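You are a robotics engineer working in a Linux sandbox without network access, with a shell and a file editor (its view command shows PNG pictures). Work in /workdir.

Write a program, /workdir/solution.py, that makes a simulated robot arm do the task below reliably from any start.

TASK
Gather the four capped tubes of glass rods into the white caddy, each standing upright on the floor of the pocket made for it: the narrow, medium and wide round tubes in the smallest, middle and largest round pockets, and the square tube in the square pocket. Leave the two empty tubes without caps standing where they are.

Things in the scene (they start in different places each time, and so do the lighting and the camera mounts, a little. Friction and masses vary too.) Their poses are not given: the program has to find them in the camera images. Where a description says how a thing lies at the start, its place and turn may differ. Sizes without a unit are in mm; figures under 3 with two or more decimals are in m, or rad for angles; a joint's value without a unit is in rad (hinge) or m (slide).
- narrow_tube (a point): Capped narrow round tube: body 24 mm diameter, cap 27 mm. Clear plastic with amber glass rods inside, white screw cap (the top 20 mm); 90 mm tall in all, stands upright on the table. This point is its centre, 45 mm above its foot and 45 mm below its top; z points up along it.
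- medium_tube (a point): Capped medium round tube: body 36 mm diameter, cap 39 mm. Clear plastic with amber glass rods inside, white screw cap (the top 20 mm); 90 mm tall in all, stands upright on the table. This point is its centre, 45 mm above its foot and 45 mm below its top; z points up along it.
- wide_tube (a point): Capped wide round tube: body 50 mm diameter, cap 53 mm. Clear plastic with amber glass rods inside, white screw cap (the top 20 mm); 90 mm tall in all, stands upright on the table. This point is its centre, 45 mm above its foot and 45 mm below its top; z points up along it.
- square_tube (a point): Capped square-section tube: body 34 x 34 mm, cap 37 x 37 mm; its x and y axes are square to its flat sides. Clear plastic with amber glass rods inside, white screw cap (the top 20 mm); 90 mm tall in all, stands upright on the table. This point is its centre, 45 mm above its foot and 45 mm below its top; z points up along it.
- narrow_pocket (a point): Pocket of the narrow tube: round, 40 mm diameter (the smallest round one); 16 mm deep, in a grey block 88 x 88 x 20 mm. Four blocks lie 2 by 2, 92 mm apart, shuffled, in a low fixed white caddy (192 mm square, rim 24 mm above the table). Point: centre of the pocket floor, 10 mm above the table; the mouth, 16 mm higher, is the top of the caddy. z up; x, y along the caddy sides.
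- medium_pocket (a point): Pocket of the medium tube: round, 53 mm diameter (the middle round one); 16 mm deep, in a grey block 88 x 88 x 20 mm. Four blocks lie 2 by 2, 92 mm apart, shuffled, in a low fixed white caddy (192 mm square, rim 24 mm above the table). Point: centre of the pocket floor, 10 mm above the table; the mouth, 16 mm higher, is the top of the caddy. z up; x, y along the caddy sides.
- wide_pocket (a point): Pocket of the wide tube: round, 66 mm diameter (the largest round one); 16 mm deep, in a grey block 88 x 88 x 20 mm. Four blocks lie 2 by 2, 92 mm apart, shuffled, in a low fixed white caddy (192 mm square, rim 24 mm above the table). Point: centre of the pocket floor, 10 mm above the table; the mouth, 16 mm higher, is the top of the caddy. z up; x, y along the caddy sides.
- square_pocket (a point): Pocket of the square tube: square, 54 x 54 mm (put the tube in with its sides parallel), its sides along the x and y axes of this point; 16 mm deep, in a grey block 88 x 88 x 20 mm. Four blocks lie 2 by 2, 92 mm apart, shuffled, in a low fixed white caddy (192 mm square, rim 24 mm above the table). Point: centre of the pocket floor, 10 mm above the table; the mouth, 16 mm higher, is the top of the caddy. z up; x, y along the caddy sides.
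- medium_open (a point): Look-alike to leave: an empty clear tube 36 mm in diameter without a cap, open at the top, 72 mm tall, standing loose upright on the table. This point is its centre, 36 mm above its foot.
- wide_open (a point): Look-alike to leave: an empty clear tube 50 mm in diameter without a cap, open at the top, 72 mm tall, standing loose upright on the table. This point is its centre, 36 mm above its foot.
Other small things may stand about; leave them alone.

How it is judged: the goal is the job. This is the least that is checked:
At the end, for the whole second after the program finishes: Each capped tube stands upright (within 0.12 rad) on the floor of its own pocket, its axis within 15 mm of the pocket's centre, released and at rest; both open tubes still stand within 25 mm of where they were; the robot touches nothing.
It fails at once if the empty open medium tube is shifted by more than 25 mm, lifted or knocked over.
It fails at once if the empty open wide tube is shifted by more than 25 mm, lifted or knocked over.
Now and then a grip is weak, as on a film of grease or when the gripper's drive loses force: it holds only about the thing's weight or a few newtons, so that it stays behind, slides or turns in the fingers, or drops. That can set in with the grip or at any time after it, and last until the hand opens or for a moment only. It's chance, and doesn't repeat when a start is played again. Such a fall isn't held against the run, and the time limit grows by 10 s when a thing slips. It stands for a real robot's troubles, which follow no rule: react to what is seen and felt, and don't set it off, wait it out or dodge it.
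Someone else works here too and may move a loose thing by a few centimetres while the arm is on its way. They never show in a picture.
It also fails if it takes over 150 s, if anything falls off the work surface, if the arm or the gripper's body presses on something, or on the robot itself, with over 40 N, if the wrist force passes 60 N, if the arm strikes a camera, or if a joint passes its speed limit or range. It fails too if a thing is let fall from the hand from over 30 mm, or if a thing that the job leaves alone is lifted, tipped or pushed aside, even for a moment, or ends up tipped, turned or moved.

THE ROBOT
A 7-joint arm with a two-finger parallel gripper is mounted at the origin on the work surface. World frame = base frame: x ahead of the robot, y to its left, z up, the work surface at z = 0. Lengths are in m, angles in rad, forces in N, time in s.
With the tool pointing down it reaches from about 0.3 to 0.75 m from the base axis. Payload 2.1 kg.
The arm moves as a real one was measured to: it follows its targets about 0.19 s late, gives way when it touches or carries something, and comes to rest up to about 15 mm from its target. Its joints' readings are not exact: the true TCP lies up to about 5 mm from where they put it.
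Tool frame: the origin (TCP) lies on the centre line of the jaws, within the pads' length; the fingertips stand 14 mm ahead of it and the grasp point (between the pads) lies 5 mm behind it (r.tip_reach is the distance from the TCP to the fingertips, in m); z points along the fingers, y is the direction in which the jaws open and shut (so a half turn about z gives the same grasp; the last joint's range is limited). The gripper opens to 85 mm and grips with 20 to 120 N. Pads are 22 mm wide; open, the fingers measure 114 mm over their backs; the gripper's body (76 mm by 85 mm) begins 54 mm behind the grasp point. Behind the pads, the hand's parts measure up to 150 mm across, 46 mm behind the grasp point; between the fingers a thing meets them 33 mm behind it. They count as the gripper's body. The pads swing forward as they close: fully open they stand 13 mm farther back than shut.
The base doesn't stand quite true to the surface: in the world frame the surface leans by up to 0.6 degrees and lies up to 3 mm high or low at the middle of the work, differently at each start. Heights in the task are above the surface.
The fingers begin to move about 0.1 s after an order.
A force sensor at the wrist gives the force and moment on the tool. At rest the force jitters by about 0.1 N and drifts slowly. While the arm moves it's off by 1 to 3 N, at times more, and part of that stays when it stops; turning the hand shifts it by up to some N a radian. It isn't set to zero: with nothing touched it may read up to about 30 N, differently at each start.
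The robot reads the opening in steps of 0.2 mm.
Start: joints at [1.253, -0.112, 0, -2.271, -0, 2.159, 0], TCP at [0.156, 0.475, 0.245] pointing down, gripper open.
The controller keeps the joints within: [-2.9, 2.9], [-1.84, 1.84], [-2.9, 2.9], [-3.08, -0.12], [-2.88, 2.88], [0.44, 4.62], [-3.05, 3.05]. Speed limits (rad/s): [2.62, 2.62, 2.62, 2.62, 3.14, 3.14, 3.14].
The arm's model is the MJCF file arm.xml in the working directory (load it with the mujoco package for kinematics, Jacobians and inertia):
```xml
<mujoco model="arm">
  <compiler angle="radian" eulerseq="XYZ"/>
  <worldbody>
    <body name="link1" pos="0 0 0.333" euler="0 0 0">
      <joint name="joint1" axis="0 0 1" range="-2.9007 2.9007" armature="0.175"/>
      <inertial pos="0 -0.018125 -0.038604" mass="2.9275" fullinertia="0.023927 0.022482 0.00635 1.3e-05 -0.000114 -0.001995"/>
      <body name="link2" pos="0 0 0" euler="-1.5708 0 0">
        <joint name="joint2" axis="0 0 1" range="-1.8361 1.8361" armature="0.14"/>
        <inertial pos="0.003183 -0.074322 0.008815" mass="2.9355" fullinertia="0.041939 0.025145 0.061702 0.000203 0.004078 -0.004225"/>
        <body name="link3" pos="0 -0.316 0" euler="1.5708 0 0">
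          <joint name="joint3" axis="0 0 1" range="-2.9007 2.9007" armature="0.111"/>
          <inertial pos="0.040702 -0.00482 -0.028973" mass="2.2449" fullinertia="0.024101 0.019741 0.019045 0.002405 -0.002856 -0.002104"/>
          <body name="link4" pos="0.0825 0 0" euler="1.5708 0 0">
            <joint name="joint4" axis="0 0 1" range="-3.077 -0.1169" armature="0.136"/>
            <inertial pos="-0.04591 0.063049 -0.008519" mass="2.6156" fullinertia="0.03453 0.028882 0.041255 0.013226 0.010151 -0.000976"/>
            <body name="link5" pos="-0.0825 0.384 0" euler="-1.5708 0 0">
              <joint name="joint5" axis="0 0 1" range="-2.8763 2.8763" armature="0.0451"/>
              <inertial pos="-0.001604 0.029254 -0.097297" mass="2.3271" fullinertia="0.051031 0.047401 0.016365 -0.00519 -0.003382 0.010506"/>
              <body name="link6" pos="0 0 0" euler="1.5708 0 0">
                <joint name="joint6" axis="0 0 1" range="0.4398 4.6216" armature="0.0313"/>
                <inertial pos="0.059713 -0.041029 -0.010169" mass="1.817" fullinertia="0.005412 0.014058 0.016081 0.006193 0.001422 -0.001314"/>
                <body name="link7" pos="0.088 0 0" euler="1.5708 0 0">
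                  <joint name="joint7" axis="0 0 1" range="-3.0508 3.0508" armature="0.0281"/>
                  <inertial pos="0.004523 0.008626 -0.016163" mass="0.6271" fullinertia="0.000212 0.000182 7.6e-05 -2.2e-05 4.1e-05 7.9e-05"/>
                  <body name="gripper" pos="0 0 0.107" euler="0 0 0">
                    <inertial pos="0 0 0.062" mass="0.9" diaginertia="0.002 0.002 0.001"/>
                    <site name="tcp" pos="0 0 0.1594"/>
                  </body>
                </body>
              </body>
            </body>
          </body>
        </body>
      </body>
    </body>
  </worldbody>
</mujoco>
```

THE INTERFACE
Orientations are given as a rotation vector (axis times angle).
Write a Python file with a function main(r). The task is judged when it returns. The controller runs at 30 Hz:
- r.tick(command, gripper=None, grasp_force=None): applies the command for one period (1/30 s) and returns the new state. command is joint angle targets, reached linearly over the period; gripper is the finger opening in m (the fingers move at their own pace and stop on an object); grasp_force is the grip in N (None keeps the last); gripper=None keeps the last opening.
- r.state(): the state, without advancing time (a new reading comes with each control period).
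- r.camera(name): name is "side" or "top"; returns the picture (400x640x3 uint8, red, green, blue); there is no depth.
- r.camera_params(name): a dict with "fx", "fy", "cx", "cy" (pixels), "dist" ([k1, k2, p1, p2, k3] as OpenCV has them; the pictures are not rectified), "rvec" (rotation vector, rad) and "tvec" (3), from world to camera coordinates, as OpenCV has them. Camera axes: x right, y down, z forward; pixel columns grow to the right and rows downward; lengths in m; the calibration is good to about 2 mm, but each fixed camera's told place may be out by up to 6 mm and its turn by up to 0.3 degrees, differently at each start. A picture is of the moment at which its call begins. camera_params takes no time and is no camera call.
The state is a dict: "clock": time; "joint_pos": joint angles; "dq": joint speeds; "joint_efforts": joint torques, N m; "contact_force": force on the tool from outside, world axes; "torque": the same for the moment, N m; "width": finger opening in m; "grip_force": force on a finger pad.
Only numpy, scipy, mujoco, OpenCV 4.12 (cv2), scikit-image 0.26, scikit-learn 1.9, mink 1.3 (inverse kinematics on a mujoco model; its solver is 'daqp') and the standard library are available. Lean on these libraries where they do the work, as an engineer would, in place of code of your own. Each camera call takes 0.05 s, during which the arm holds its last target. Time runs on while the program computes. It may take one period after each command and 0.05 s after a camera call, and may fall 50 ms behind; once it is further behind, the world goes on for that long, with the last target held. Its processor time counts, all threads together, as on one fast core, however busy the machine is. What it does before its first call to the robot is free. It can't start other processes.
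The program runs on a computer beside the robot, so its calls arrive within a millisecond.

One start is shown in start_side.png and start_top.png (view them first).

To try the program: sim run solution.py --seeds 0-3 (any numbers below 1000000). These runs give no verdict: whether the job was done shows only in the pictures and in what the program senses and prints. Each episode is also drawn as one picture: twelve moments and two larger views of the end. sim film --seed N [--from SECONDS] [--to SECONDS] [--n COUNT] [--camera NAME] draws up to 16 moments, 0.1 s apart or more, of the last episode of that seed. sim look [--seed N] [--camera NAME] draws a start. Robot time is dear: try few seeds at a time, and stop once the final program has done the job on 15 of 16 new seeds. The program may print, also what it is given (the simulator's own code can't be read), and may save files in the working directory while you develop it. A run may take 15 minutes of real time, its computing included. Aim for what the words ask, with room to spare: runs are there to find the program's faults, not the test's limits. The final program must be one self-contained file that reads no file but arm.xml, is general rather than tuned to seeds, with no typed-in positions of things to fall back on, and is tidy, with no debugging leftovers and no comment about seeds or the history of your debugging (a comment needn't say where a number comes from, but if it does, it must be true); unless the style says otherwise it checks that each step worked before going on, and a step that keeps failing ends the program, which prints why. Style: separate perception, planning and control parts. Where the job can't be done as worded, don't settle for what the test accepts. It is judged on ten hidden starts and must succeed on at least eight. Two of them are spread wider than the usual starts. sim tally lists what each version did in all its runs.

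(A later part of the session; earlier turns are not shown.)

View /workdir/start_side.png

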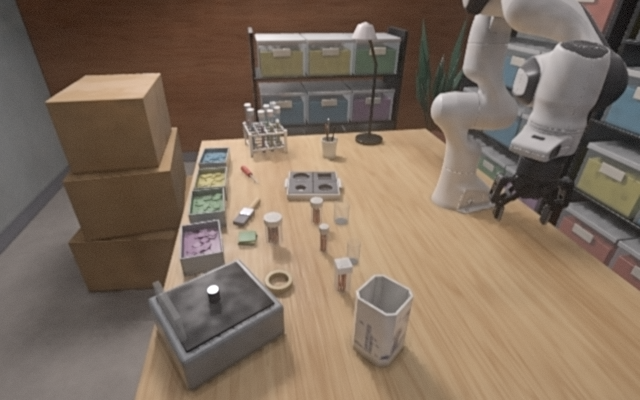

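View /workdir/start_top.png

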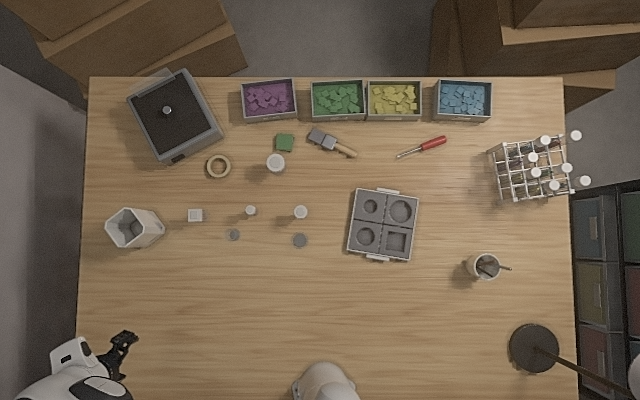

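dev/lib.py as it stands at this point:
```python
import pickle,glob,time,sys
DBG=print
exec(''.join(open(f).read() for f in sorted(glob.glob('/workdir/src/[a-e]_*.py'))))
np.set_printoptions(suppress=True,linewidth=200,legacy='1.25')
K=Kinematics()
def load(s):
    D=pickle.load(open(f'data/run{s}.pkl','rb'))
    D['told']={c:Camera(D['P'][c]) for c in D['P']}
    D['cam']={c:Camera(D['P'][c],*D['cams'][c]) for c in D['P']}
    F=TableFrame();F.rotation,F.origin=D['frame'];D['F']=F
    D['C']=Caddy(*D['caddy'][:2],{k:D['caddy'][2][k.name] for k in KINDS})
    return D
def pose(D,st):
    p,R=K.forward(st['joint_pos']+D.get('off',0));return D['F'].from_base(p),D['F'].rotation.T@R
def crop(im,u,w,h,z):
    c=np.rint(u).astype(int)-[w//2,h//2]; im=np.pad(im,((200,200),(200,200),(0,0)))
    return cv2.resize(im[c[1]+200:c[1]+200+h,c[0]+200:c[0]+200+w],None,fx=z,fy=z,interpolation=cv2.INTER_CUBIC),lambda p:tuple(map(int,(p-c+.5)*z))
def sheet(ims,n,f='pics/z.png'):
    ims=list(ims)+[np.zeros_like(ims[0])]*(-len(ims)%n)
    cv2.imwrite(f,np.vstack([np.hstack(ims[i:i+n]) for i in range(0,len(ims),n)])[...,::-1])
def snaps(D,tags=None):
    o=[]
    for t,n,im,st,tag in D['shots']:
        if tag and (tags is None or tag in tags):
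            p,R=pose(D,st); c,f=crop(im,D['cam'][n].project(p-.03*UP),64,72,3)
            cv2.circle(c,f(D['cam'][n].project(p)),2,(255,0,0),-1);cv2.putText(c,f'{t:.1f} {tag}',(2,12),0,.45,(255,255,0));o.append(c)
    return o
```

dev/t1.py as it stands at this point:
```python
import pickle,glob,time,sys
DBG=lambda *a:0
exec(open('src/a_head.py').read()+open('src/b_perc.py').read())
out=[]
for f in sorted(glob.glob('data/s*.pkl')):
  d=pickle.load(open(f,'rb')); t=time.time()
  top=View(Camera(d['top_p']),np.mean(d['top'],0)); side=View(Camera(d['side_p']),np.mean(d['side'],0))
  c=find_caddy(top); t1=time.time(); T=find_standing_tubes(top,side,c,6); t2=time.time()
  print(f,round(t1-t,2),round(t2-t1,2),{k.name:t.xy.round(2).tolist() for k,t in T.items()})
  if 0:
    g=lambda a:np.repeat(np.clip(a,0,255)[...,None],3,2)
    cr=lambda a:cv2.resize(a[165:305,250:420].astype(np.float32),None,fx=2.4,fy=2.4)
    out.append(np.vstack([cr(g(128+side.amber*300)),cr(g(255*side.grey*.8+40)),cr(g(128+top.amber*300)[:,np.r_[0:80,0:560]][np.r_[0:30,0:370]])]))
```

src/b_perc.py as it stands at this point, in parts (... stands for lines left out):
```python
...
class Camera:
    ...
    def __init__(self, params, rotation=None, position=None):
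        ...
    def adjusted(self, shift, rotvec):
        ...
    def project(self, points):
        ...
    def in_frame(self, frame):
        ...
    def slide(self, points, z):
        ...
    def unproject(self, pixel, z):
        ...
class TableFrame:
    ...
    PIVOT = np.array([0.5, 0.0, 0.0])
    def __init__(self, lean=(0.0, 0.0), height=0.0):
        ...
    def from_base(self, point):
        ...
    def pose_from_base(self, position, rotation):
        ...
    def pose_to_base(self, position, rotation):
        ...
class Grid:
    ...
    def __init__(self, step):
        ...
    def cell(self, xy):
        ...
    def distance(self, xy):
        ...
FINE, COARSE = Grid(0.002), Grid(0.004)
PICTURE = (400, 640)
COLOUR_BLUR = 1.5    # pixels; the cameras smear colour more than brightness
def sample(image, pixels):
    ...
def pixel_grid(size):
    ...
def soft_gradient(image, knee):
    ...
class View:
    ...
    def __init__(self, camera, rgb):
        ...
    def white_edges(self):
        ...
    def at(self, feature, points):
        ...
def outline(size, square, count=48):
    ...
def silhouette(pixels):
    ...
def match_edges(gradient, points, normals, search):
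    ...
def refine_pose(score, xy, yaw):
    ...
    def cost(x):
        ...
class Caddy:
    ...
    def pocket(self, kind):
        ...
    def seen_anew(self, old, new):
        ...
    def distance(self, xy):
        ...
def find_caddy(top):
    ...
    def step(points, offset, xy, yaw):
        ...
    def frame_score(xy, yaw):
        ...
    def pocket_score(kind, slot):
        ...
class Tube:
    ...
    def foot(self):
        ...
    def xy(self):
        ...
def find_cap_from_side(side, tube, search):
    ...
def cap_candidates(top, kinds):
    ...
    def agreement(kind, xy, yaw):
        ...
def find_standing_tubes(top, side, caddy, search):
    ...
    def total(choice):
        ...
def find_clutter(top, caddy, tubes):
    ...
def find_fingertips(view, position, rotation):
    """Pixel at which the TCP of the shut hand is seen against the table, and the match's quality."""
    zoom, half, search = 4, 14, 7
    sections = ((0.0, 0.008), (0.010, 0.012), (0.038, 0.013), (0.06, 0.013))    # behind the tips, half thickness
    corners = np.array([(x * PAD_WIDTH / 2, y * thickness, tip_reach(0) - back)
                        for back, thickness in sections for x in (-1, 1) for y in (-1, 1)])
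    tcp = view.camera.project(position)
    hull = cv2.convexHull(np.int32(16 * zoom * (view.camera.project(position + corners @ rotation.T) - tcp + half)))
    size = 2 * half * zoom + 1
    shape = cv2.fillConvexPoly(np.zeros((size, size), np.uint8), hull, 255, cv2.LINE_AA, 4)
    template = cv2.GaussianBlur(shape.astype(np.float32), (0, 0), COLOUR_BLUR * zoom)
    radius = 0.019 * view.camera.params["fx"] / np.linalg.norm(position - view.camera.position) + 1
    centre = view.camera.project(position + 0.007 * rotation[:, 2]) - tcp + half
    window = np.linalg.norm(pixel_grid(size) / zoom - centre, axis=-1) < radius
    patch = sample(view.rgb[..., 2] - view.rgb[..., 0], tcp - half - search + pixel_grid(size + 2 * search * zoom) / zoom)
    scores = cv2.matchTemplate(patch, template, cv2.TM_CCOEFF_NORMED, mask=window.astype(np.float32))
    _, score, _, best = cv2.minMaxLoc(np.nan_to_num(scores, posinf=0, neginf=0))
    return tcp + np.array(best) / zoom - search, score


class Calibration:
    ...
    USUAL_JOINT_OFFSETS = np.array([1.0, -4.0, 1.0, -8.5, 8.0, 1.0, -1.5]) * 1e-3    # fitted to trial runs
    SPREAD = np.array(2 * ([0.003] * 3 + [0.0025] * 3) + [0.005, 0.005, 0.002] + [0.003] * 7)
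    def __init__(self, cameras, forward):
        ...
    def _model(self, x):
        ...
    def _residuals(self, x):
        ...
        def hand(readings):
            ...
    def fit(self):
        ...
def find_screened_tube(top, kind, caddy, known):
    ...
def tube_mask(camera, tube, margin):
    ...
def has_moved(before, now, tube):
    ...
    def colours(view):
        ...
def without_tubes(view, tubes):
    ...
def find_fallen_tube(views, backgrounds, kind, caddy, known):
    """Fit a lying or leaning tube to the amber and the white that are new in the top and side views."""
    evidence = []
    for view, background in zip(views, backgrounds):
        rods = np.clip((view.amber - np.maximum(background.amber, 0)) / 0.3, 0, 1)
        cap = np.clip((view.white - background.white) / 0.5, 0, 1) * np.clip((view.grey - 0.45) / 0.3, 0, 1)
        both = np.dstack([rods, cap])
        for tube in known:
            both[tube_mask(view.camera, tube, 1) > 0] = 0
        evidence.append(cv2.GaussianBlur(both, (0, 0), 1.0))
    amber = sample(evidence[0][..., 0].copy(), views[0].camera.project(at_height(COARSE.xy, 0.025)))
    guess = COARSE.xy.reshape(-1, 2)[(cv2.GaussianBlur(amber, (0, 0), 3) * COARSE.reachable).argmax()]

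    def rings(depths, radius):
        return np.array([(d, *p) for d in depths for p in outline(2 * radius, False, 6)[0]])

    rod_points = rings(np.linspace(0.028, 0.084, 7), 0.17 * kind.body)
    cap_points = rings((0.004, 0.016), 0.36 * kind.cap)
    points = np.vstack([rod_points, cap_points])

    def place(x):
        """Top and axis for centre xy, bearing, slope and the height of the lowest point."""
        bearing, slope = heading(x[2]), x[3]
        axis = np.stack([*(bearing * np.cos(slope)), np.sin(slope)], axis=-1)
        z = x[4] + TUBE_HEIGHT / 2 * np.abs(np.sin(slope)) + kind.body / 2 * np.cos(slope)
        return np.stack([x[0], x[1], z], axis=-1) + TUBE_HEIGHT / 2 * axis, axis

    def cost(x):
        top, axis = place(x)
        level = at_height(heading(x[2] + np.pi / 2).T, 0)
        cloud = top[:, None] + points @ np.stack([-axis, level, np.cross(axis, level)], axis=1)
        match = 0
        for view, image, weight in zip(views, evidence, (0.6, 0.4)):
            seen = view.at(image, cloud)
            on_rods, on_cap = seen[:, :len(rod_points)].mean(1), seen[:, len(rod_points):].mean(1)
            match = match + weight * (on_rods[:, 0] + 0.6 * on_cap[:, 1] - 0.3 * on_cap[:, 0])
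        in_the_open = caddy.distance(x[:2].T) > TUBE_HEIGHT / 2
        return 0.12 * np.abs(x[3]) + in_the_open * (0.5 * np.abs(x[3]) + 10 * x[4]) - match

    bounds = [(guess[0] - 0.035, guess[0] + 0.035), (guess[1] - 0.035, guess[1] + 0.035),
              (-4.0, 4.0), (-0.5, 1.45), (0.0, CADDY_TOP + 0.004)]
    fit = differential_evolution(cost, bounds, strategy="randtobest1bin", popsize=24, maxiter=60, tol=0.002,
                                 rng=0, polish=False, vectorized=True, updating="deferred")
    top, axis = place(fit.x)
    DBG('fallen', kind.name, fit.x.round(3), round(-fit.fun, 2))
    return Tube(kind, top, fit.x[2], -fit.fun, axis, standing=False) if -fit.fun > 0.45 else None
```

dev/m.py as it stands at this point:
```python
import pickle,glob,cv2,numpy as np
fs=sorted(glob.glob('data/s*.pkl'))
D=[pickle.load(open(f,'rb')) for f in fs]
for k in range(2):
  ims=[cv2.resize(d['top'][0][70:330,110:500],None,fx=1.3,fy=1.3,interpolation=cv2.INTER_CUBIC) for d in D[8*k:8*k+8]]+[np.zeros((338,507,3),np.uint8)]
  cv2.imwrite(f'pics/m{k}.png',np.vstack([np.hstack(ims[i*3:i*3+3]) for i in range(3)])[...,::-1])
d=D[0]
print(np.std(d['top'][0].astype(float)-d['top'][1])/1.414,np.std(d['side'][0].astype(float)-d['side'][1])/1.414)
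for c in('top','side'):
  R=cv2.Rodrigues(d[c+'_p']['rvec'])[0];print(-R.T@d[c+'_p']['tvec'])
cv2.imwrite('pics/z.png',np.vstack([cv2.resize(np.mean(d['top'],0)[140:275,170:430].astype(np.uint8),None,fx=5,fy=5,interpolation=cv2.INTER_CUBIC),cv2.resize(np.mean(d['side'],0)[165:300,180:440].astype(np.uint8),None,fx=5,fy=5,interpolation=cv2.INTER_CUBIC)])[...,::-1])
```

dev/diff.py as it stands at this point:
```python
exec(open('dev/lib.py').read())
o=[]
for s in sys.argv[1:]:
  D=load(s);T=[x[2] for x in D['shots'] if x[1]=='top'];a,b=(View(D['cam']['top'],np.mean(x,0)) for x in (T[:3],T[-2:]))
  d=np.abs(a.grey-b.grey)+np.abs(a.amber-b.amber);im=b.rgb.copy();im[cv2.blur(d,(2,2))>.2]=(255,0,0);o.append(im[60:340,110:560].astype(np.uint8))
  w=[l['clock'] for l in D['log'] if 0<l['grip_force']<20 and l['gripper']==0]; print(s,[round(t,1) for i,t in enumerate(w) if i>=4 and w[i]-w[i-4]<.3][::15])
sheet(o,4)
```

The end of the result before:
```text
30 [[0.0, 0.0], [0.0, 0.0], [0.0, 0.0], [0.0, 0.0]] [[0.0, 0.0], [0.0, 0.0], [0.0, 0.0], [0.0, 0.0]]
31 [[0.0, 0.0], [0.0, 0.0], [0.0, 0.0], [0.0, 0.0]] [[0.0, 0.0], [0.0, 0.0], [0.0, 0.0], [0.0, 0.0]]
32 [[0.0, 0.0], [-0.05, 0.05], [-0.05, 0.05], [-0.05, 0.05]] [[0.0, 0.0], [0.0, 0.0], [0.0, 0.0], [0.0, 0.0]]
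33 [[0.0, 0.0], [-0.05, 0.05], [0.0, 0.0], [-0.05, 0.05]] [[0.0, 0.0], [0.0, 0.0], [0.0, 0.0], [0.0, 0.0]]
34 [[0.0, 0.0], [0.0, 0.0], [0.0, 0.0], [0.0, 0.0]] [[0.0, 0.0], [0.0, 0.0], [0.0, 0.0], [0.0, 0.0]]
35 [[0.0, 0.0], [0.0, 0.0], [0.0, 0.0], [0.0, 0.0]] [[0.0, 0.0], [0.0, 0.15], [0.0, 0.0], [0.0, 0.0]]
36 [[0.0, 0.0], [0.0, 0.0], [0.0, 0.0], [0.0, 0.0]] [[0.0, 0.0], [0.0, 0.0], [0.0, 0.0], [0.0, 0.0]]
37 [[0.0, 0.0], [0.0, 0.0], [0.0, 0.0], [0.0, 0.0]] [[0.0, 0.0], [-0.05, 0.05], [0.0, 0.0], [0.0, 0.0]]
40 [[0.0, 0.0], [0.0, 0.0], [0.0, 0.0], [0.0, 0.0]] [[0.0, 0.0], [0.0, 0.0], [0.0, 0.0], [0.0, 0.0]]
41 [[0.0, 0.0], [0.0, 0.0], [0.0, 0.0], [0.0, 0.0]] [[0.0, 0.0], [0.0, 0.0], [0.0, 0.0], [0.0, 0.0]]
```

```bash
cd /workdir; cat > dev/build.py <<'E'
import glob,re,ast
L=''.join(open(f).read() for f in sorted(glob.glob('src/[a-e]_*.py'))).split('\n')
s='\n'.join(l for l in L if 'DBG(' not in l and 'SNAP(' not in l)
open('solution.py','w').write(s)
names={n.id for n in ast.walk(ast.parse(s)) if isinstance(n,ast.Name)}|set(re.findall(r'def (\w+)|$^',s))|set(re.findall(r'import (\w+)',s))
print('once:',[n for n in names if len(re.findall(r'\b'+n+r'\b',s))==1 and n not in dir(__builtins__)]); print('long:',[i+1 for i,l in enumerate(s.split('\n')) if len(l)>120], len(s.split('\n')))
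E
python dev/build.py; sed -n '215,345p' solution.py; sed -n '/^class Job/,$p' solution.py
```

```text
once: ['main', 'numpy']
long: [458] 1289


def outline(size, square, count=48):
    """Points round a circle or a square, and their outward normals."""
    if not square:
        normals = heading(np.arange(count) * 2 * np.pi / count).T
        return normals * size / 2, normals
    along = np.linspace(-0.42, 0.42, count // 4) * size
    side = np.column_stack([np.full_like(along, size / 2), along])
    quarters = np.arange(4) * np.pi / 2
    return (np.vstack([turn(side, a) for a in quarters]),
            np.repeat(heading(quarters).T, len(along), axis=0))


def silhouette(pixels):
    """Evenly spaced points round the convex hull of pixels, and their outward normals."""
    hull = cv2.convexHull(pixels.astype(np.float32))[:, 0].astype(float)
    edges = np.roll(hull, -1, axis=0) - hull
    lengths = np.linalg.norm(edges, axis=1)
    ends = np.cumsum(lengths)
    along = np.arange(0.25, ends[-1], 0.5)
    i = np.searchsorted(ends, along)
    tangents = edges[i] / lengths[i, None]
    points = hull[i] + tangents * (along - ends[i] + lengths[i])[:, None]
    return points, np.column_stack([tangents[:, 1], -tangents[:, 0]])


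def match_edges(gradient, points, normals, search):
    """Pixel shift at which the gradient best agrees with the normals, and that agreement."""
    best = np.zeros(2)
    for span, step in ((search, 0.5), (0.5, 0.1)):
        axis = np.arange(-span, span + step / 2, step)
        shifts = best + np.stack(np.meshgrid(axis, axis), axis=-1).reshape(-1, 2)
        scores = (sample(gradient, points + shifts[:, None]) * normals).sum(-1).mean(-1)
        best = shifts[scores.argmax()]
    return best, scores.max()


def refine_pose(score, xy, yaw):
    """The nearest maximum of score(xy, yaw)."""
    start = np.array([*xy, yaw])
    scale = np.array([0.001, 0.001, 0.03])

    def cost(x):
        pose = start + x * scale
        return -score(pose[:2], pose[2])

    fit = minimize(cost, np.zeros(3), method="Nelder-Mead", options=dict(
        initial_simplex=np.vstack([np.zeros(3), 1.5 * np.eye(3)]), xatol=0.1, fatol=1e-3, maxfev=120))
    pose = start + fit.x * scale
    return pose[:2], pose[2], -fit.fun


@dataclass
class Caddy:
    xy: np.ndarray
    yaw: float
    slots: dict

    def pocket(self, kind):
        return self.xy + turn(self.slots[kind], self.yaw)

    def seen_anew(self, old, new):
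        """The same caddy in the same picture, after the camera's calibration has changed."""
        centre, ahead = (new.unproject(old.project(at_height(xy, CADDY_TOP)), CADDY_TOP)[:2]
                         for xy in (self.xy, self.xy + 0.1 * heading(self.yaw)))
        return Caddy(centre, azimuth(ahead - centre), self.slots)

    def distance(self, xy):
        """Distance outside the rim; negative within it."""
        return np.abs(turn(xy - self.xy, -self.yaw)).max(-1) - CADDY_SIDE / 2


def find_caddy(top):
    """Find the grey square, fit its rim and the gaps between its blocks, then tell the pockets apart."""
    grey = np.clip(top.at(top.grey, at_height(COARSE.xy, CADDY_TOP)), 0, 0.8)
    cells = COARSE.step * np.moveaxis(np.indices((81, 81)) - 40, 0, -1)
    guesses = []
    for yaw in np.radians(np.arange(-45, 45, 5)):
        edge = np.abs(turn(cells, -yaw)).max(-1) - CADDY_SIDE / 2
        inside, around = edge < 0, (edge > 0) & (edge < 0.02)
        response = cv2.filter2D(grey, -1, inside / inside.sum() - around / around.sum()) * COARSE.reachable
        guesses.append((response.max(), COARSE.xy.reshape(-1, 2)[response.argmax()], yaw))
    _, xy, yaw = max(guesses, key=lambda g: g[0])

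    def step(points, offset, xy, yaw):
        """How much brighter it is at points + offset than at points."""
        pair = xy + turn(np.stack([points, points + offset]), yaw)
        light = top.at(top.light, at_height(pair, CADDY_TOP))
        return np.tanh((light[1] - light[0]) / 0.3)

    rim, outward = outline(CADDY_SIDE - 0.003, True, 120)
    along = np.linspace(0.008, 0.085, 16)[:, None]
    cross = np.vstack([along * heading(a) for a in np.arange(4) * np.pi / 2])
    across = 0.005 * turn(cross, np.pi / 2) / np.linalg.norm(cross, axis=1, keepdims=True)

    def frame_score(xy, yaw):
        return (step(cross, across, xy, yaw).mean() + step(cross, -across, xy, yaw).mean()
                - step(rim, -0.005 * outward, xy, yaw).mean()) / 3

    xy, yaw, score = max((refine_pose(frame_score, xy, yaw + d) for d in (-0.04, 0, 0.04)), key=lambda f: f[2])

    def pocket_score(kind, slot):
        mouth, normals = outline(kind.pocket - 0.005, kind.square)
        return np.abs(step(slot + mouth, 0.005 * normals, xy, yaw)).mean()

    slots = POCKET_PITCH / 2 * np.array([[1, 1], [1, -1], [-1, 1], [-1, -1]])
    table = np.array([[pocket_score(kind, slot) for slot in slots] for kind in KINDS])
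    ranked = sorted(itertools.permutations(range(4)), key=lambda p: -table[range(4), p].sum())
    lead = table[range(4), ranked[0]].sum() - table[range(4), ranked[1]].sum()
    if score < 0.2 or lead < 0.05:
        return None
    return Caddy(xy, yaw, dict(zip(KINDS, slots[list(ranked[0])])))


@dataclass
class Tube:
    """A capped tube. top is the centre of the cap's end, axis points from the foot to it."""
    kind: Kind
    top: np.ndarray
    yaw: float
    score: float
    axis: np.ndarray = field(default_factory=UP.copy)
    standing: bool = True
    side_pixel: np.ndarray = None

    @property
    def foot(self):
        return self.top - TUBE_HEIGHT * self.axis

    @property
class Job:
    LOOK_POSE = (at_height(0.32 * heading(1.0), 0.30), hand_rotation(1.0))    # clear of both cameras' views
    MAX_SETBACKS = 6        # for any one tube
    LAST_START = 139.0      # seconds; a tube taken later could not be put down in time
    SLIP_ALLOWANCE = 10.0   # seconds added to the time limit by a slip

    def __init__(self, robot):
        kinematics = Kinematics()
        told = {name: Camera(robot.camera_params(name)) for name in ("top", "side")}
        self.robot, self.calibration = robot, Calibration(told, kinematics.forward)
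        self.arm = Arm(robot, kinematics, self.calibration)
        self.caddy = self.backgrounds = self.side_view = self.last_move = None
        self.setbacks, self.grips = Counter(), []
        self.suspected = {}     # kind -> place of a tube that the side camera took for moved

    def view(self, name, frames):
        pictures = [self.robot.camera(name) for _ in range(frames)]
        return View(self.calibration.cameras[name], np.mean(pictures, axis=0))

    def recalibrate(self):
        old = self.calibration.cameras["top"]
        self.calibration.fit()
        self.caddy = self.caddy.seen_anew(old, self.calibration.cameras["top"])

    def survey(self):
        """Find the caddy, and calibrate by showing the shut fingers to both cameras."""
        for _ in range(3):
            top, side = self.view("top", 3), self.view("side", 3)
            self.caddy = find_caddy(top)
            tubes = self.caddy and list(find_standing_tubes(top, side, self.caddy, search=7).values())
            if tubes:
                break
        else:
            raise Failure("the caddy or the capped tubes cannot be seen")
        self.calibration.caps = [(top.camera.project(tube.top), tube.side_pixel) for tube in tubes]
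        self.arm.opening = 0.001
        self.arm.shift(0.05 * UP)
        among_tubes = np.mean([tube.xy for tube in tubes], axis=0)
        for tried, near in enumerate((among_tubes, self.caddy.xy, (among_tubes + self.caddy.xy) / 2), 1):
            spot = plain_spot((top, side), near, 0.19)
            self.arm.swing_to(spot, showing_rotation(spot, top.camera))
            self.arm.settle(0.003)
            for name in ("top", "side"):
                pixel, score = find_fingertips(self.view(name, 1), *self.arm.pose())
                if score > 0.82:
                    self.calibration.fingertips.append((name, self.arm.readings, pixel))
            sightings = Counter(name for name, _, _ in self.calibration.fingertips)
            if sightings["top"] >= 2 and sightings["side"] >= 1:
                break
        if not sightings["top"]:
            raise Failure("the top camera does not see the fingers")
        self.recalibrate()

    def look(self):
        """Take the arm out of the way and find everything afresh."""
        self.arm.swing_to(*self.LOOK_POSE)
        top, side = views = self.view("top", 2), self.view("side", 2)
        tubes = find_standing_tubes(top, side, self.caddy, search=2.5)
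        if self.last_move is not None and self.last_move[0] in tubes:
            kind, *move, released_at = self.last_move
            if np.linalg.norm(tubes[kind].xy - released_at) < 0.012:
                self.calibration.moves.append((*move, (top.camera.project(tubes[kind].top), tubes[kind].top[2])))
                self.recalibrate()
                for tube in tubes.values():
                    tube.top = self.calibration.cameras["top"].unproject(top.camera.project(tube.top), tube.top[2])
                top.camera, side.camera = self.calibration.cameras["top"], self.calibration.cameras["side"]
        self.last_move, self.side_view = None, side
        if self.backgrounds is None and tubes:
            self.backgrounds = [without_tubes(view, tubes.values()) for view in views]
        for kind in KINDS:
            if kind not in tubes and self.backgrounds is not None:
                tube = (find_fallen_tube(views, self.backgrounds, kind, self.caddy, tubes.values())
                        or find_screened_tube(top, kind, self.caddy, tubes.values()))
                if tube is not None:
                    tubes[kind] = tube
        return Scene(self.caddy, tubes, find_clutter(top, self.caddy, tubes.values()))

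    def check_nothing_moved(self, scene, target):
        """With the hand above a tube, make sure that it and its neighbours are where they were seen."""
        view = self.view("side", 1)
        position, rotation = self.arm.pose()
        hand = view.camera.project(position + hand_points(self.arm.opening) @ rotation.T)
        hidden = cv2.fillConvexPoly(np.zeros(PICTURE, np.uint8), cv2.convexHull(np.int32(hand)), 1)
        for tube in scene.tubes.values():
            mask = tube_mask(view.camera, tube, 2) > 0
            cleared = np.linalg.norm(self.suspected.get(tube.kind, np.inf) - tube.xy) < 0.004
            in_sight = hidden[mask].mean() < (0.25 if tube is target else 0.02)
            if np.linalg.norm(tube.xy - target.xy) < 0.13 and in_sight and not cleared:
                if has_moved(self.side_view, view, tube):
                    self.suspected[tube.kind] = tube.xy
                    raise Setback(f"the {tube.kind.name} tube has moved")

    def take(self, scene, grasp, height):
        """Come down on a tube from a height of the TCP and shut the jaws on it."""
        arm, kind = self.arm, grasp.tube.kind
        if grasp.room < -0.002:
            raise Setback("there is no room for the fingers")
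        above = at_height(grasp.position[:2], height)
        arm.opening = grasp.opening
        arm.swing_to(above, grasp.rotation)
        arm.settle(0.004)
        self.check_nothing_moved(scene, grasp.tube)
        if not arm.follow(grasp.position, 0.08, stop=arm.guard(7)):
            arm.follow(above, 0.15)
            raise Setback("the hand met something on its way down")
        arm.settle()
        arm.set_jaws(0)
        if not kind.body - 0.004 < arm.state["width"] < kind.cap + 0.004:
            width = arm.state["width"]
            arm.set_jaws(grasp.opening)
            arm.follow(above, 0.15)
            raise Setback(f"the jaws shut to {width * 1000:.0f} mm")
        self.grips.append(Grip(arm))
        return self.grips[-1]

    def let_go(self, opening):
        self.arm.set_jaws(opening)
        height = self.arm.pose()[0][2]
        self.arm.shift(max(0.16 - height, 0.05) * UP)

    def check_held(self, grip):
        if grip.lost():
            self.arm.shift(0.06 * UP)
            raise Setback("it slipped out of the fingers")

    def carry(self, scene, kind, goal, rotation, stop, extra_height=0.0):
        """Lift a held tube to its route and follow that. Returns False if stop() ended the move."""
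        route = plan_route(scene, kind, self.arm.pose(self.arm.target)[0][:2], goal) + (HANG + extra_height) * UP
        route[0, 2] = max(route[0, 2], self.arm.pose()[0][2])
        return self.arm.follow(route[0], 0.09, stop=stop) and self.arm.follow(route, 0.125, rotation, stop)

    def set_down(self, scene, tube, grip, why):
        """Stand a held tube on the nearest free place, to take it afresh."""
        kind, (position, rotation) = tube.kind, self.arm.pose(self.arm.target)
        spot = plan_set_down(scene, tube, position[:2], rotation)
        if np.linalg.norm(spot - position[:2]) > 0.006:
            self.carry(scene, kind, spot, rotation, grip.lost, extra_height=0.015)
            self.check_held(grip)
        self.arm.lower_until_contact(HANG - 0.004, grip.lost, speed=0.05)
        self.check_held(grip)
        self.let_go(kind.cap + 0.02)
        raise Setback(why)

    def put_in_pocket(self, scene, grasp):
        arm, tube, kind = self.arm, grasp.tube, grasp.tube.kind
        grip = self.take(scene, grasp, grasp.position[2] + HOVER)
        gripped = arm.readings
        pocket, rotation = self.caddy.pocket(kind), pocket_rotation(self.caddy, grasp)
        bumped = arm.guard(9)
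        if not self.carry(scene, kind, pocket, rotation, lambda: grip.weak() or bumped()):
            self.check_held(grip)
            if not grip.slipped:
                self.set_down(scene, tube, grip, "it bumped into something")
            if self.caddy.distance(arm.pose()[0][:2]) > 0:
                self.set_down(scene, tube, grip, "the grip went weak")
            self.carry(scene, kind, pocket, rotation, grip.lost)
            self.check_held(grip)
        arm.settle()
        seated = POCKET_FLOOR + HANG
        arm.lower_until_contact(seated - 0.009, grip.lost)
        self.check_held(grip)
        if arm.pose()[0][2] > seated + 0.009:
            self.set_down(scene, tube, grip, "it stopped above the floor of its pocket")
        if not grip.slipped:
            before = (self.calibration.cameras["top"].project(tube.top), tube.top[2])
            self.last_move = (kind, before, gripped, arm.readings, pocket)
        self.let_go(kind.cap + 0.02)

    def stand_up(self, scene, tube):
        """Stand a fallen tube on the table, or lay it where that can be done."""
        arm = self.arm
        plan = plan_righting(scene, tube, arm.solve)
        if plan is None:
            raise Setback("it has fallen where the hand cannot take it")
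        grasp, (position, rotation), upright = plan
        grip = self.take(scene, grasp, SWING_HEIGHT)
        if not arm.follow(at_height(grasp.position[:2], SWING_HEIGHT), 0.12, stop=grip.weak):
            arm.lower_until_contact(grasp.position[2], grip.lost, speed=0.06)
            self.check_held(grip)
            self.let_go(grasp.opening)
            raise Setback("the grip went weak")
        arm.swing_to(at_height(position[:2], SWING_HEIGHT), rotation, pace=0.8)
        self.check_held(grip)
        bumped = arm.guard(7)
        arm.follow(position + 0.025 * UP, 0.12, stop=lambda: grip.lost() or bumped())
        arm.settle(0.003)
        arm.lower_until_contact(position[2] - (0.0 if grip.weak() else 0.012), grip.lost)
        self.check_held(grip)
        arm.set_jaws(grasp.opening)
        arm.follow(at_height(position[:2], SWING_HEIGHT), 0.15)
        if not upright:
            raise Setback("there was no room to stand it up, so it was laid in the open")

    def run(self):
        self.survey()
        while True:
            scene = self.look()
            left = [kind for kind in KINDS if not scene.is_placed(kind)]
            if not left:
                return scene
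            if self.arm.state["clock"] > self.LAST_START + self.SLIP_ALLOWANCE * any(g.slipped for g in self.grips):
                raise Failure("time is up; not placed: " + ", ".join(kind.name for kind in left))
            hopeful = [kind for kind in left if self.setbacks[kind] < self.MAX_SETBACKS]
            if not hopeful:
                raise Failure("gave up on these tubes: " + ", ".join(kind.name for kind in left))
            standing = [kind for kind in hopeful if kind in scene.tubes and scene.tubes[kind].standing]
            fallen = [kind for kind in hopeful if kind in scene.tubes and kind not in standing]
            kind = min(fallen or hopeful, key=self.setbacks.__getitem__)
            try:
                if fallen and not (standing and self.setbacks[kind] > 2):
                    self.stand_up(scene, scene.tubes[kind])
                elif standing:
                    grasp = choose_grasp(scene, standing, self.setbacks)
                    kind = grasp.tube.kind
                    self.put_in_pocket(scene, grasp)
                else:
                    raise Setback("it cannot be seen")
            except Setback as setback:
                self.setbacks[kind] += 1
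                print(f"{self.arm.state['clock']:.1f} s, {kind.name} tube: {setback}")


def main(r):
    try:
        scene = Job(r).run()
    except Failure as failure:
        print("Stopped:", failure)
        return
    print("All four tubes stand in their pockets; mm from the centres:", ", ".join(
        f"{kind.name} {1000 * np.linalg.norm(scene.tubes[kind].xy - scene.caddy.pocket(kind)):.1f}" for kind in KINDS))
```

```bash
cd /workdir; python - <<'E'
def sub(f,*pairs):
    s=open(f).read()
    for a,b in pairs:
        assert a in s,a
        s=s.replace(a,b)
    open(f,'w').write(s)
sub('src/e_job.py',("for tried, near in enumerate((among_tubes, self.caddy.xy, (among_tubes + self.caddy.xy) / 2), 1):","for near in (among_tubes, self.caddy.xy, (among_tubes + self.caddy.xy) / 2):"),
('''    def put_in_pocket(self, scene, grasp):
''','''    def put_in_pocket(self, scene, grasp):
        """Take an upright tube to its pocket, and let go only once it is down on the floor."""
'''),('''    def run(self):
''','''    def run(self):
        """Look, deal with one tube, and look again, until all four are seen in their pockets."""
'''))
sub('src/b_perc.py',("    patch = sample(view.rgb[..., 2] - view.rgb[..., 0], tcp - half - search + pixel_grid(size + 2 * search * zoom) / zoom)","    around = tcp - half - search + pixel_grid(size + 2 * search * zoom) / zoom\n    patch = sample(view.rgb[..., 2] - view.rgb[..., 0], around)"),
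("(-0.5, 1.45)","(-0.5, np.pi / 2)"),
("    return Tube(kind, top, fit.x[2], -fit.fun, axis, standing=False) if -fit.fun > 0.45 else None\n","    if -fit.fun < 0.45:\n        return None\n    if axis[2] > np.cos(0.1):\n        return Tube(kind, top, caddy.yaw, -fit.fun)\n    return Tube(kind, top, fit.x[2], -fit.fun, axis, standing=False)\n"))
E
python dev/build.py; sim run solution.py --seeds 100-107
```

```text
once: ['main', 'numpy']
long: [] 1296
seed 100: ran (70.1 s, 1.37 s of it while the program computed)
  peaks (forces smoothed over 0.04 s; joint_speed as a share of its limit): {'wrist_N': 10.49, 'joint_speed': 0.55}
  printed:
    All four tubes stand in their pockets; mm from the centres: narrow 1.7, medium 1.6, wide 2.2, square 1.6
seed 101: ran (78.66 s, 1.38 s of it while the program computed)
  peaks (forces smoothed over 0.04 s; joint_speed as a share of its limit): {'wrist_N': 13.74, 'joint_speed': 0.55}
  printed:
    28.3 s, medium tube: the grip went weak
    All four tubes stand in their pockets; mm from the centres: narrow 0.8, medium 1.9, wide 2.9, square 2.4
seed 102: ran (66.24 s, 0.97 s of it while the program computed)
  peaks (forces smoothed over 0.04 s; joint_speed as a share of its limit): {'wrist_N': 10.83, 'joint_speed': 0.55}; upsets: ['tube_narrow was moved 26 mm at 3.6 s']
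  printed:
    All four tubes stand in their pockets; mm from the centres: narrow 2.8, medium 3.8, wide 3.9, square 3.4
seed 103: ran (63.89 s, 1.26 s of it while the program computed)
  peaks (forces smoothed over 0.04 s; joint_speed as a share of its limit): {'wrist_N': 12.24, 'joint_speed': 0.51}; upsets: ['tube_narrow was moved 18 mm at 2.9 s']
  printed:
    All four tubes stand in their pockets; mm from the centres: narrow 4.4, medium 1.6, wide 3.1, square 2.7
seed 104: ran (64.24 s, 1.94 s of it while the program computed)
  peaks (forces smoothed over 0.04 s; joint_speed as a share of its limit): {'wrist_N': 11.21, 'joint_speed': 0.55}
  printed:
    All four tubes stand in their pockets; mm from the centres: narrow 2.2, medium 1.8, wide 1.7, square 3.5
seed 105: ran (64.96 s, 1.86 s of it while the program computed)
  peaks (forces smoothed over 0.04 s; joint_speed as a share of its limit): {'wrist_N': 11.2, 'joint_speed': 0.54}; upsets: ['tube_narrow was moved 29 mm at 2.6 s']
  printed:
    All four tubes stand in their pockets; mm from the centres: narrow 0.9, medium 3.8, wide 1.1, square 2.8
seed 106: ran (69.38 s, 2.14 s of it while the program computed)
  peaks (forces smoothed over 0.04 s; joint_speed as a share of its limit): {'wrist_N': 10.82, 'joint_speed': 0.55}
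  printed:
    All four tubes stand in their pockets; mm from the centres: narrow 3.8, medium 1.2, wide 1.6, square 2.3
seed 107: ran (74.71 s, 1.99 s of it while the program computed)
  peaks (forces smoothed over 0.04 s; joint_speed as a share of its limit): {'wrist_N': 11.58, 'joint_speed': 0.55}
  printed:
    58.6 s, wide tube: the grip went weak
    All four tubes stand in their pockets; mm from the centres: narrow 3.0, medium 5.1, wide 2.0, square 1.6
seed 100 drawn, picture: /workdir/pics/film_70_100.png
seed 101 drawn, picture: /workdir/pics/film_70_101.png
seed 102 drawn, picture: /workdir/pics/film_70_102.png
seed 103 drawn, picture: /workdir/pics/film_70_103.png
seed 104 drawn, picture: /workdir/pics/film_70_104.png
seed 105 drawn, picture: /workdir/pics/film_70_105.png
seed 106 drawn, picture: /workdir/pics/film_70_106.png
seed 107 drawn, picture: /workdir/pics/film_70_107.png
8 run
```

```bash
cd /workdir; sim run solution.py --seeds 108-115; python - <<'E'
import cv2,glob,numpy as np
ims=[]
for s in range(100,116):
    im=cv2.imread(sorted(glob.glob(f'pics/film_*_{s}.png'))[-1]); a=im[675+95:675+300,140:450]; b=im[675+140:675+345,600+210:600+400]
    t=np.hstack([a,b]).copy(); cv2.putText(t,str(s),(3,200),0,.5,(0,255,255)); ims.append(t)
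cv2.imwrite('pics/z.png',np.vstack([np.hstack(ims[i:i+2]) for i in range(0,8,2)]).repeat(1,0))
for n,k in(('z',0),('z2',8)): cv2.imwrite(f'pics/{n}.png',cv2.resize(np.vstack([np.hstack(ims[i:i+2]) for i in range(k,k+8,2)]),None,fx=1.6,fy=1.6,interpolation=cv2.INTER_CUBIC))
E
```

View /workdir/pics/z.png

View /workdir/pics/z2.png

```text
seed 108: ran (67.31 s, 1.21 s of it while the program computed)
  peaks (forces smoothed over 0.04 s; joint_speed as a share of its limit): {'wrist_N': 10.18, 'joint_speed': 0.51}; upsets: ['tube_narrow was moved 27 mm at 2.2 s']
  printed:
    All four tubes stand in their pockets; mm from the centres: narrow 1.3, medium 1.5, wide 0.4, square 1.8
seed 109: ran (63.35 s, 1.32 s of it while the program computed)
  peaks (forces smoothed over 0.04 s; joint_speed as a share of its limit): {'wrist_N': 9.62, 'joint_speed': 0.54}
  printed:
    All four tubes stand in their pockets; mm from the centres: narrow 2.8, medium 2.3, wide 1.5, square 2.4
seed 110: ran (65.01 s, 1.68 s of it while the program computed)
  peaks (forces smoothed over 0.04 s; joint_speed as a share of its limit): {'wrist_N': 11.54, 'joint_speed': 0.54}
  printed:
    All four tubes stand in their pockets; mm from the centres: narrow 0.9, medium 1.8, wide 1.6, square 3.0
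seed 111: ran (73.94 s, 1.43 s of it while the program computed)
  peaks (forces smoothed over 0.04 s; joint_speed as a share of its limit): {'wrist_N': 10.11, 'joint_speed': 0.53}
  printed:
    28.2 s, square tube: the grip went weak
    All four tubes stand in their pockets; mm from the centres: narrow 1.3, medium 1.2, wide 2.4, square 2.9
seed 112: ran (65.23 s, 1.59 s of it while the program computed)
  peaks (forces smoothed over 0.04 s; joint_speed as a share of its limit): {'wrist_N': 11.71, 'joint_speed': 0.55}
  printed:
    All four tubes stand in their pockets; mm from the centres: narrow 2.7, medium 1.6, wide 5.2, square 1.9
seed 113: ran (94.72 s, 1.59 s of it while the program computed)
  peaks (forces smoothed over 0.04 s; joint_speed as a share of its limit): {'wrist_N': 14.14, 'joint_speed': 0.55}
  printed:
    29.8 s, wide tube: the grip went weak
    56.8 s, medium tube: the grip went weak
    All four tubes stand in their pockets; mm from the centres: narrow 4.4, medium 1.0, wide 2.0, square 3.7
seed 114: ran (64.37 s, 1.2 s of it while the program computed)
  peaks (forces smoothed over 0.04 s; joint_speed as a share of its limit): {'wrist_N': 12.48, 'joint_speed': 0.54}
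  printed:
    All four tubes stand in their pockets; mm from the centres: narrow 1.3, medium 0.9, wide 0.8, square 0.5
seed 115: ran (65.14 s, 1.07 s of it while the program computed)
  peaks (forces smoothed over 0.04 s; joint_speed as a share of its limit): {'wrist_N': 12.27, 'joint_speed': 0.55}
  printed:
    All four tubes stand in their pockets; mm from the centres: narrow 2.1, medium 0.5, wide 3.9, square 2.5
seed 108 drawn, picture: /workdir/pics/film_78_108.png
seed 109 drawn, picture: /workdir/pics/film_78_109.png
seed 110 drawn, picture: /workdir/pics/film_78_110.png
seed 111 drawn, picture: /workdir/pics/film_78_111.png
seed 112 drawn, picture: /workdir/pics/film_78_112.png
seed 113 drawn, picture: /workdir/pics/film_78_113.png
seed 114 drawn, picture: /workdir/pics/film_78_114.png
seed 115 drawn, picture: /workdir/pics/film_78_115.png
8 run
```

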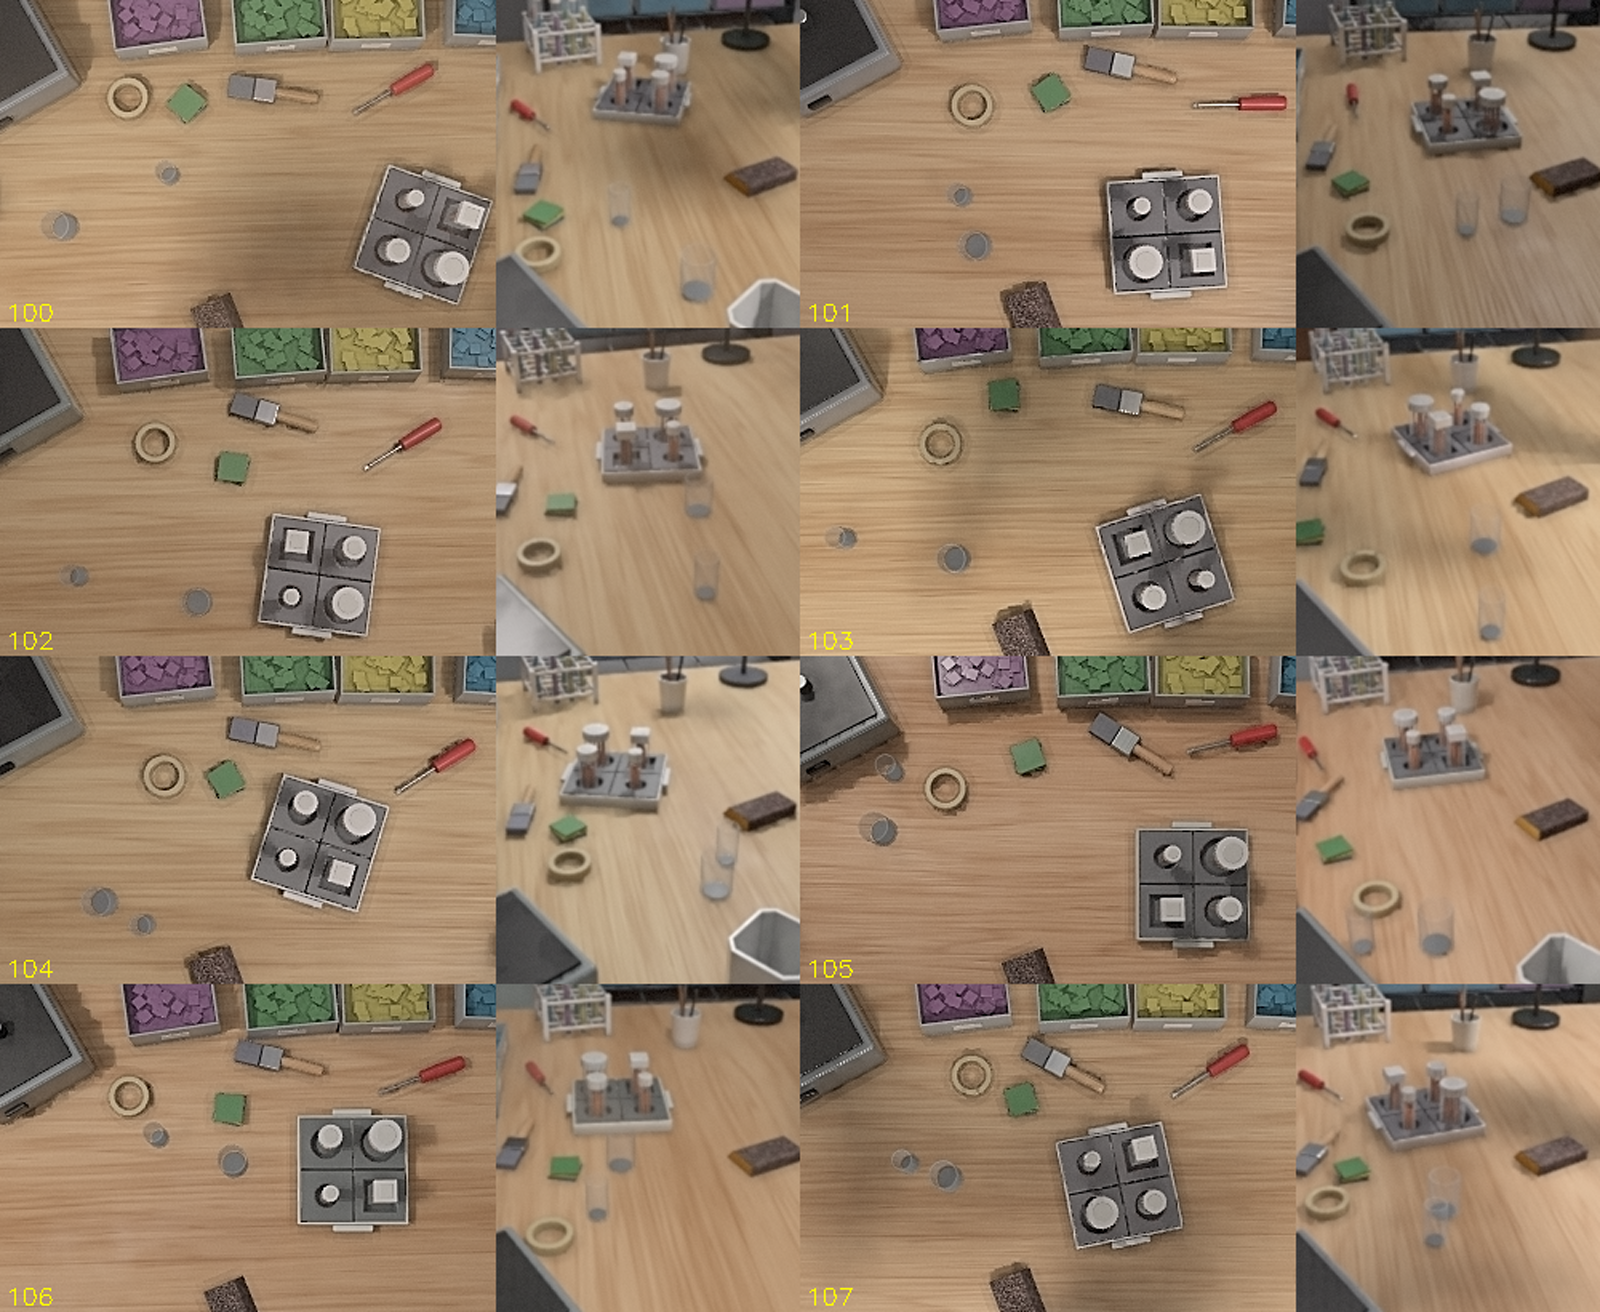

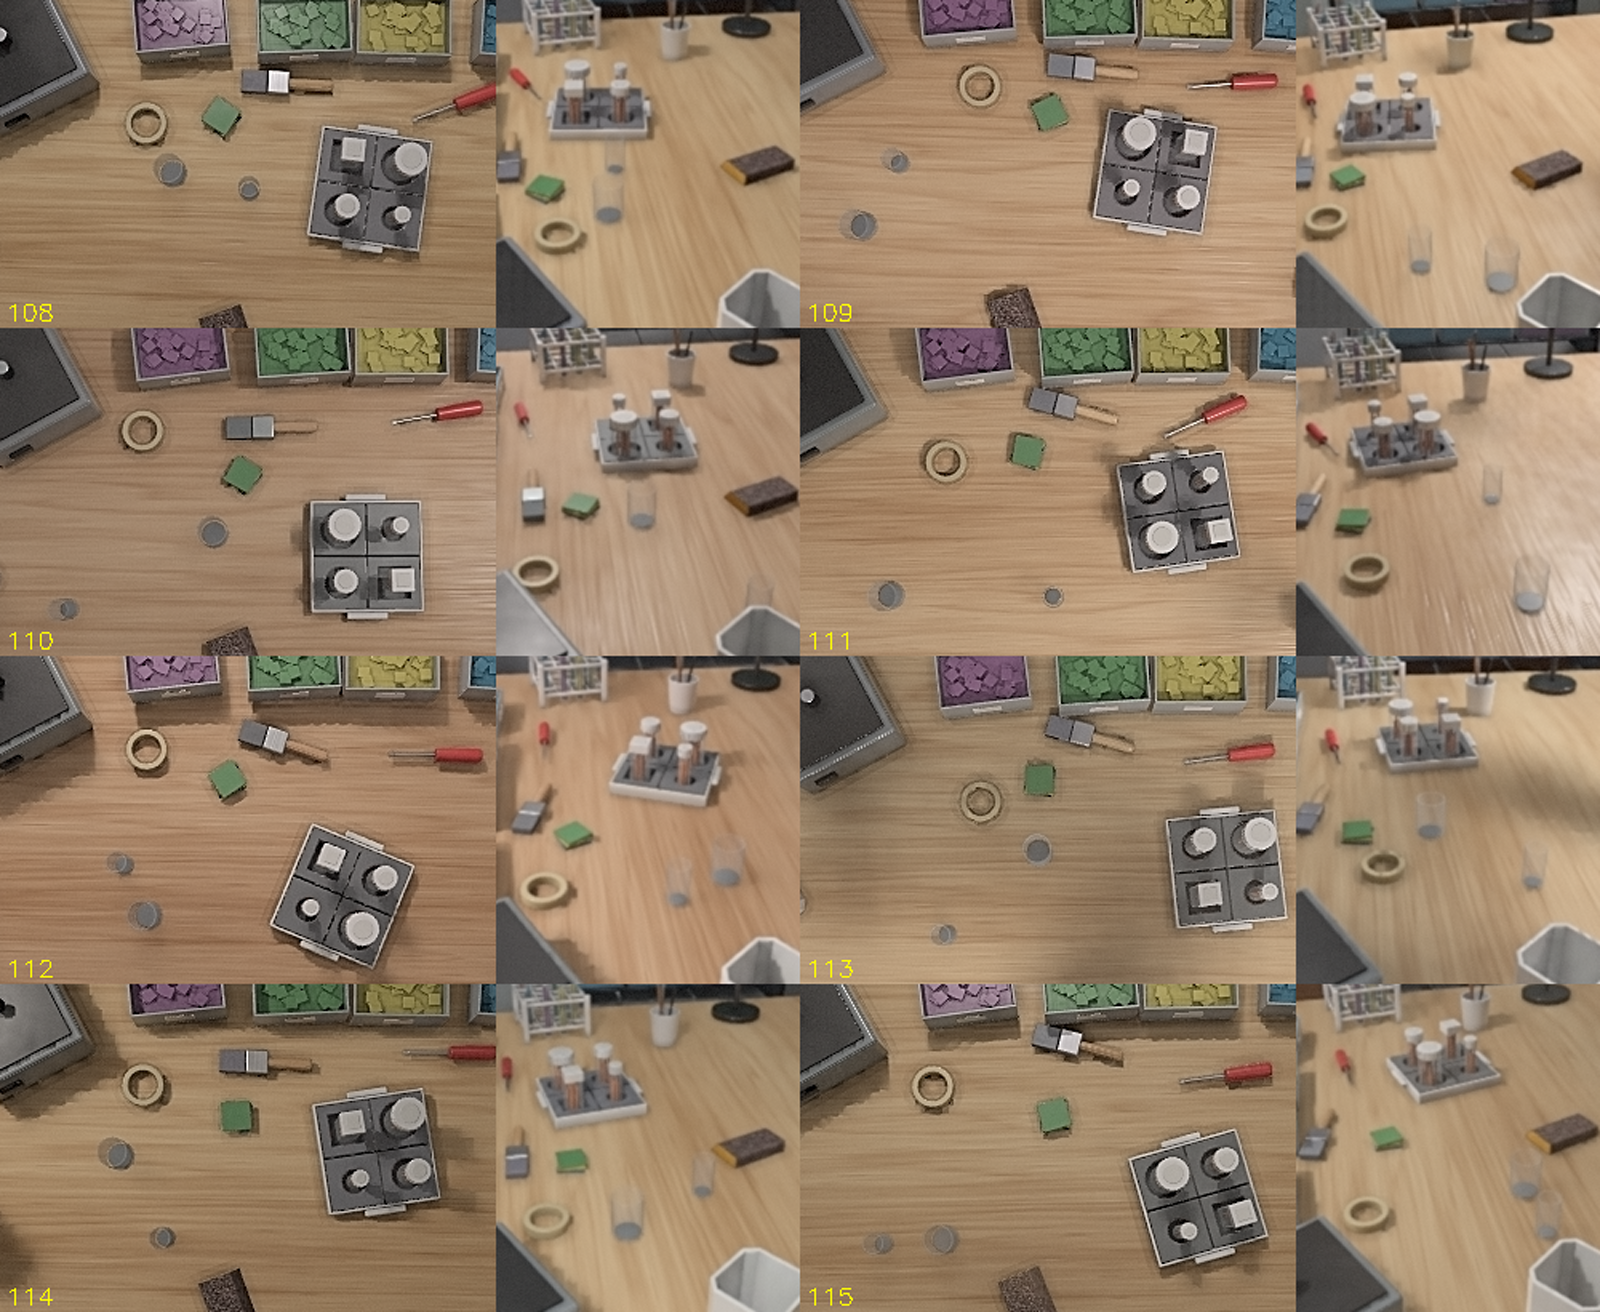

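```bash
cd /workdir; python - <<'E'
exec(open('dev/lib.py').read())
DBG=lambda *a:0
for s in (21,22,23,24,25,26):
  D=load(s);sh=D['shots'];L=[i for i in range(10,len(sh)-3) if [x[1] for x in sh[i:i+4]]==['top','top','side','side']]
  V=lambda i:[View(D['cam'][sh[j][1]],np.mean([sh[j][2],sh[j+1][2]],0)) for j in (i,i+2)]
  v=V(L[0]);T0=find_standing_tubes(*v,D['C'],2.5);bg=[without_tubes(x,T0.values()) for x in v]
  scr=[np.linalg.norm(t.xy-T0[k].xy).round(3) if (t:=find_screened_tube(v[0],k,D['C'],[T0[j] for j in T0 if j!=k])) else None for k in KINDS]
  v=V(L[1]);T=find_standing_tubes(*v,D['C'],2.5);k=[k for k in KINDS if k not in T][0];T[k]=t=find_fallen_tube(v,bg,k,D['C'],T.values())
  g,(p,R),up=plan_righting(Scene(D['C'],T,find_clutter(v[0],D['C'],T.values())),t,lambda p,R:K.solve(*D['F'].pose_to_base(p,R)))
  print(s,k.name,t.axis.round(2),'depth',round((t.top-g.position)@t.axis,3),p.round(3),up,'screened',scr)
E
sim tally | tail -12; grep -n -i 'seed\|DBG\|SNAP\|open(' solution.py
```

```text
21 square [0.23 0.97 0.01] depth 0.01 [ 0.36  -0.237  0.08 ] True screened [0.0, 0.0, 0.0, 0.0]
22 wide [-0.07 -0.99  0.11] depth 0.032 [ 0.519 -0.049  0.027] False screened [0.0, 0.0, 0.0, 0.0]
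23 medium [-0.38  0.92  0.04] depth 0.01 [0.317 0.363 0.08 ] True screened [0.0, 0.0, 0.0, 0.222]
24 narrow [0.09 1.   0.02] depth 0.032 [0.307 0.329 0.02 ] False screened [0.0, 0.0, 0.0, 0.0]
25 wide [0.12 0.99 0.02] depth 0.01 [ 0.532 -0.308  0.08 ] True screened [0.0, 0.0, 0.0, 0.0]
26 narrow [ 0.51 -0.86  0.  ] depth 0.032 [0.352 0.29  0.021] False screened [None, 0.0, 0.0, 0.0]
version 1, dev/cap.py: 12 runs, on seeds 0-11; peak wrist force 0 N, highest fall 0 mm, largest shift of a thing to be left alone 0 mm
version 2, dev/cap.py: 16 runs, on seeds 0-15; peak wrist force 0 N, highest fall 0 mm, largest shift of a thing to be left alone 0 mm
version 3, dev/exp1.py: 1 runs, on seeds 0; peak wrist force 2 N, highest fall 0 mm, largest shift of a thing to be left alone 0 mm
version 4, dev/run.py: 2 runs, on seeds 0-1; peak wrist force 8 N, highest fall 2 mm, largest shift of a thing to be left alone 0 mm
version 5, dev/run.py: 4 runs, on seeds 0-3; peak wrist force 11 N, highest fall 0 mm, largest shift of a thing to be left alone 0 mm
version 6, dev/run.py: 8 runs, on seeds 0-7; peak wrist force 8 N, highest fall 0 mm, largest shift of a thing to be left alone 0 mm
version 7, dev/run.py: 4 runs, on seeds 20-23; peak wrist force 10 N, highest fall 4 mm, largest shift of a thing to be left alone 0 mm
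version 8, dev/run.py: 4 runs, on seeds 23-26; peak wrist force 10 N, highest fall 136 mm, largest shift of a thing to be left alone 0 mm
version 9, dev/run.py: 8 runs, on seeds 30-37; peak wrist force 11 N, highest fall 0 mm, largest shift of a thing to be left alone 0 mm
version 10, dev/run.py: 3 runs, on seeds 40-42; peak wrist force 17 N, highest fall 0 mm, largest shift of a thing to be left alone 0 mm
version 11, solution.py as it stands: 16 runs, on seeds 100-115; peak wrist force 14 N, highest fall 0 mm, largest shift of a thing to be left alone 0 mm
894:    def inverse(self, position, rotation, seed, iterations):
895:        self.config.update(seed)
904:        seed = self.ELBOW_UP.copy()
905:        seed[0] = azimuth(position)
906:        seed[6] = np.clip(wrap(seed[0] - azimuth(rotation[:, 1]) - np.pi / 2), -2.8, 2.8)
907:        q = self.inverse(position, rotation, seed, 25)
```

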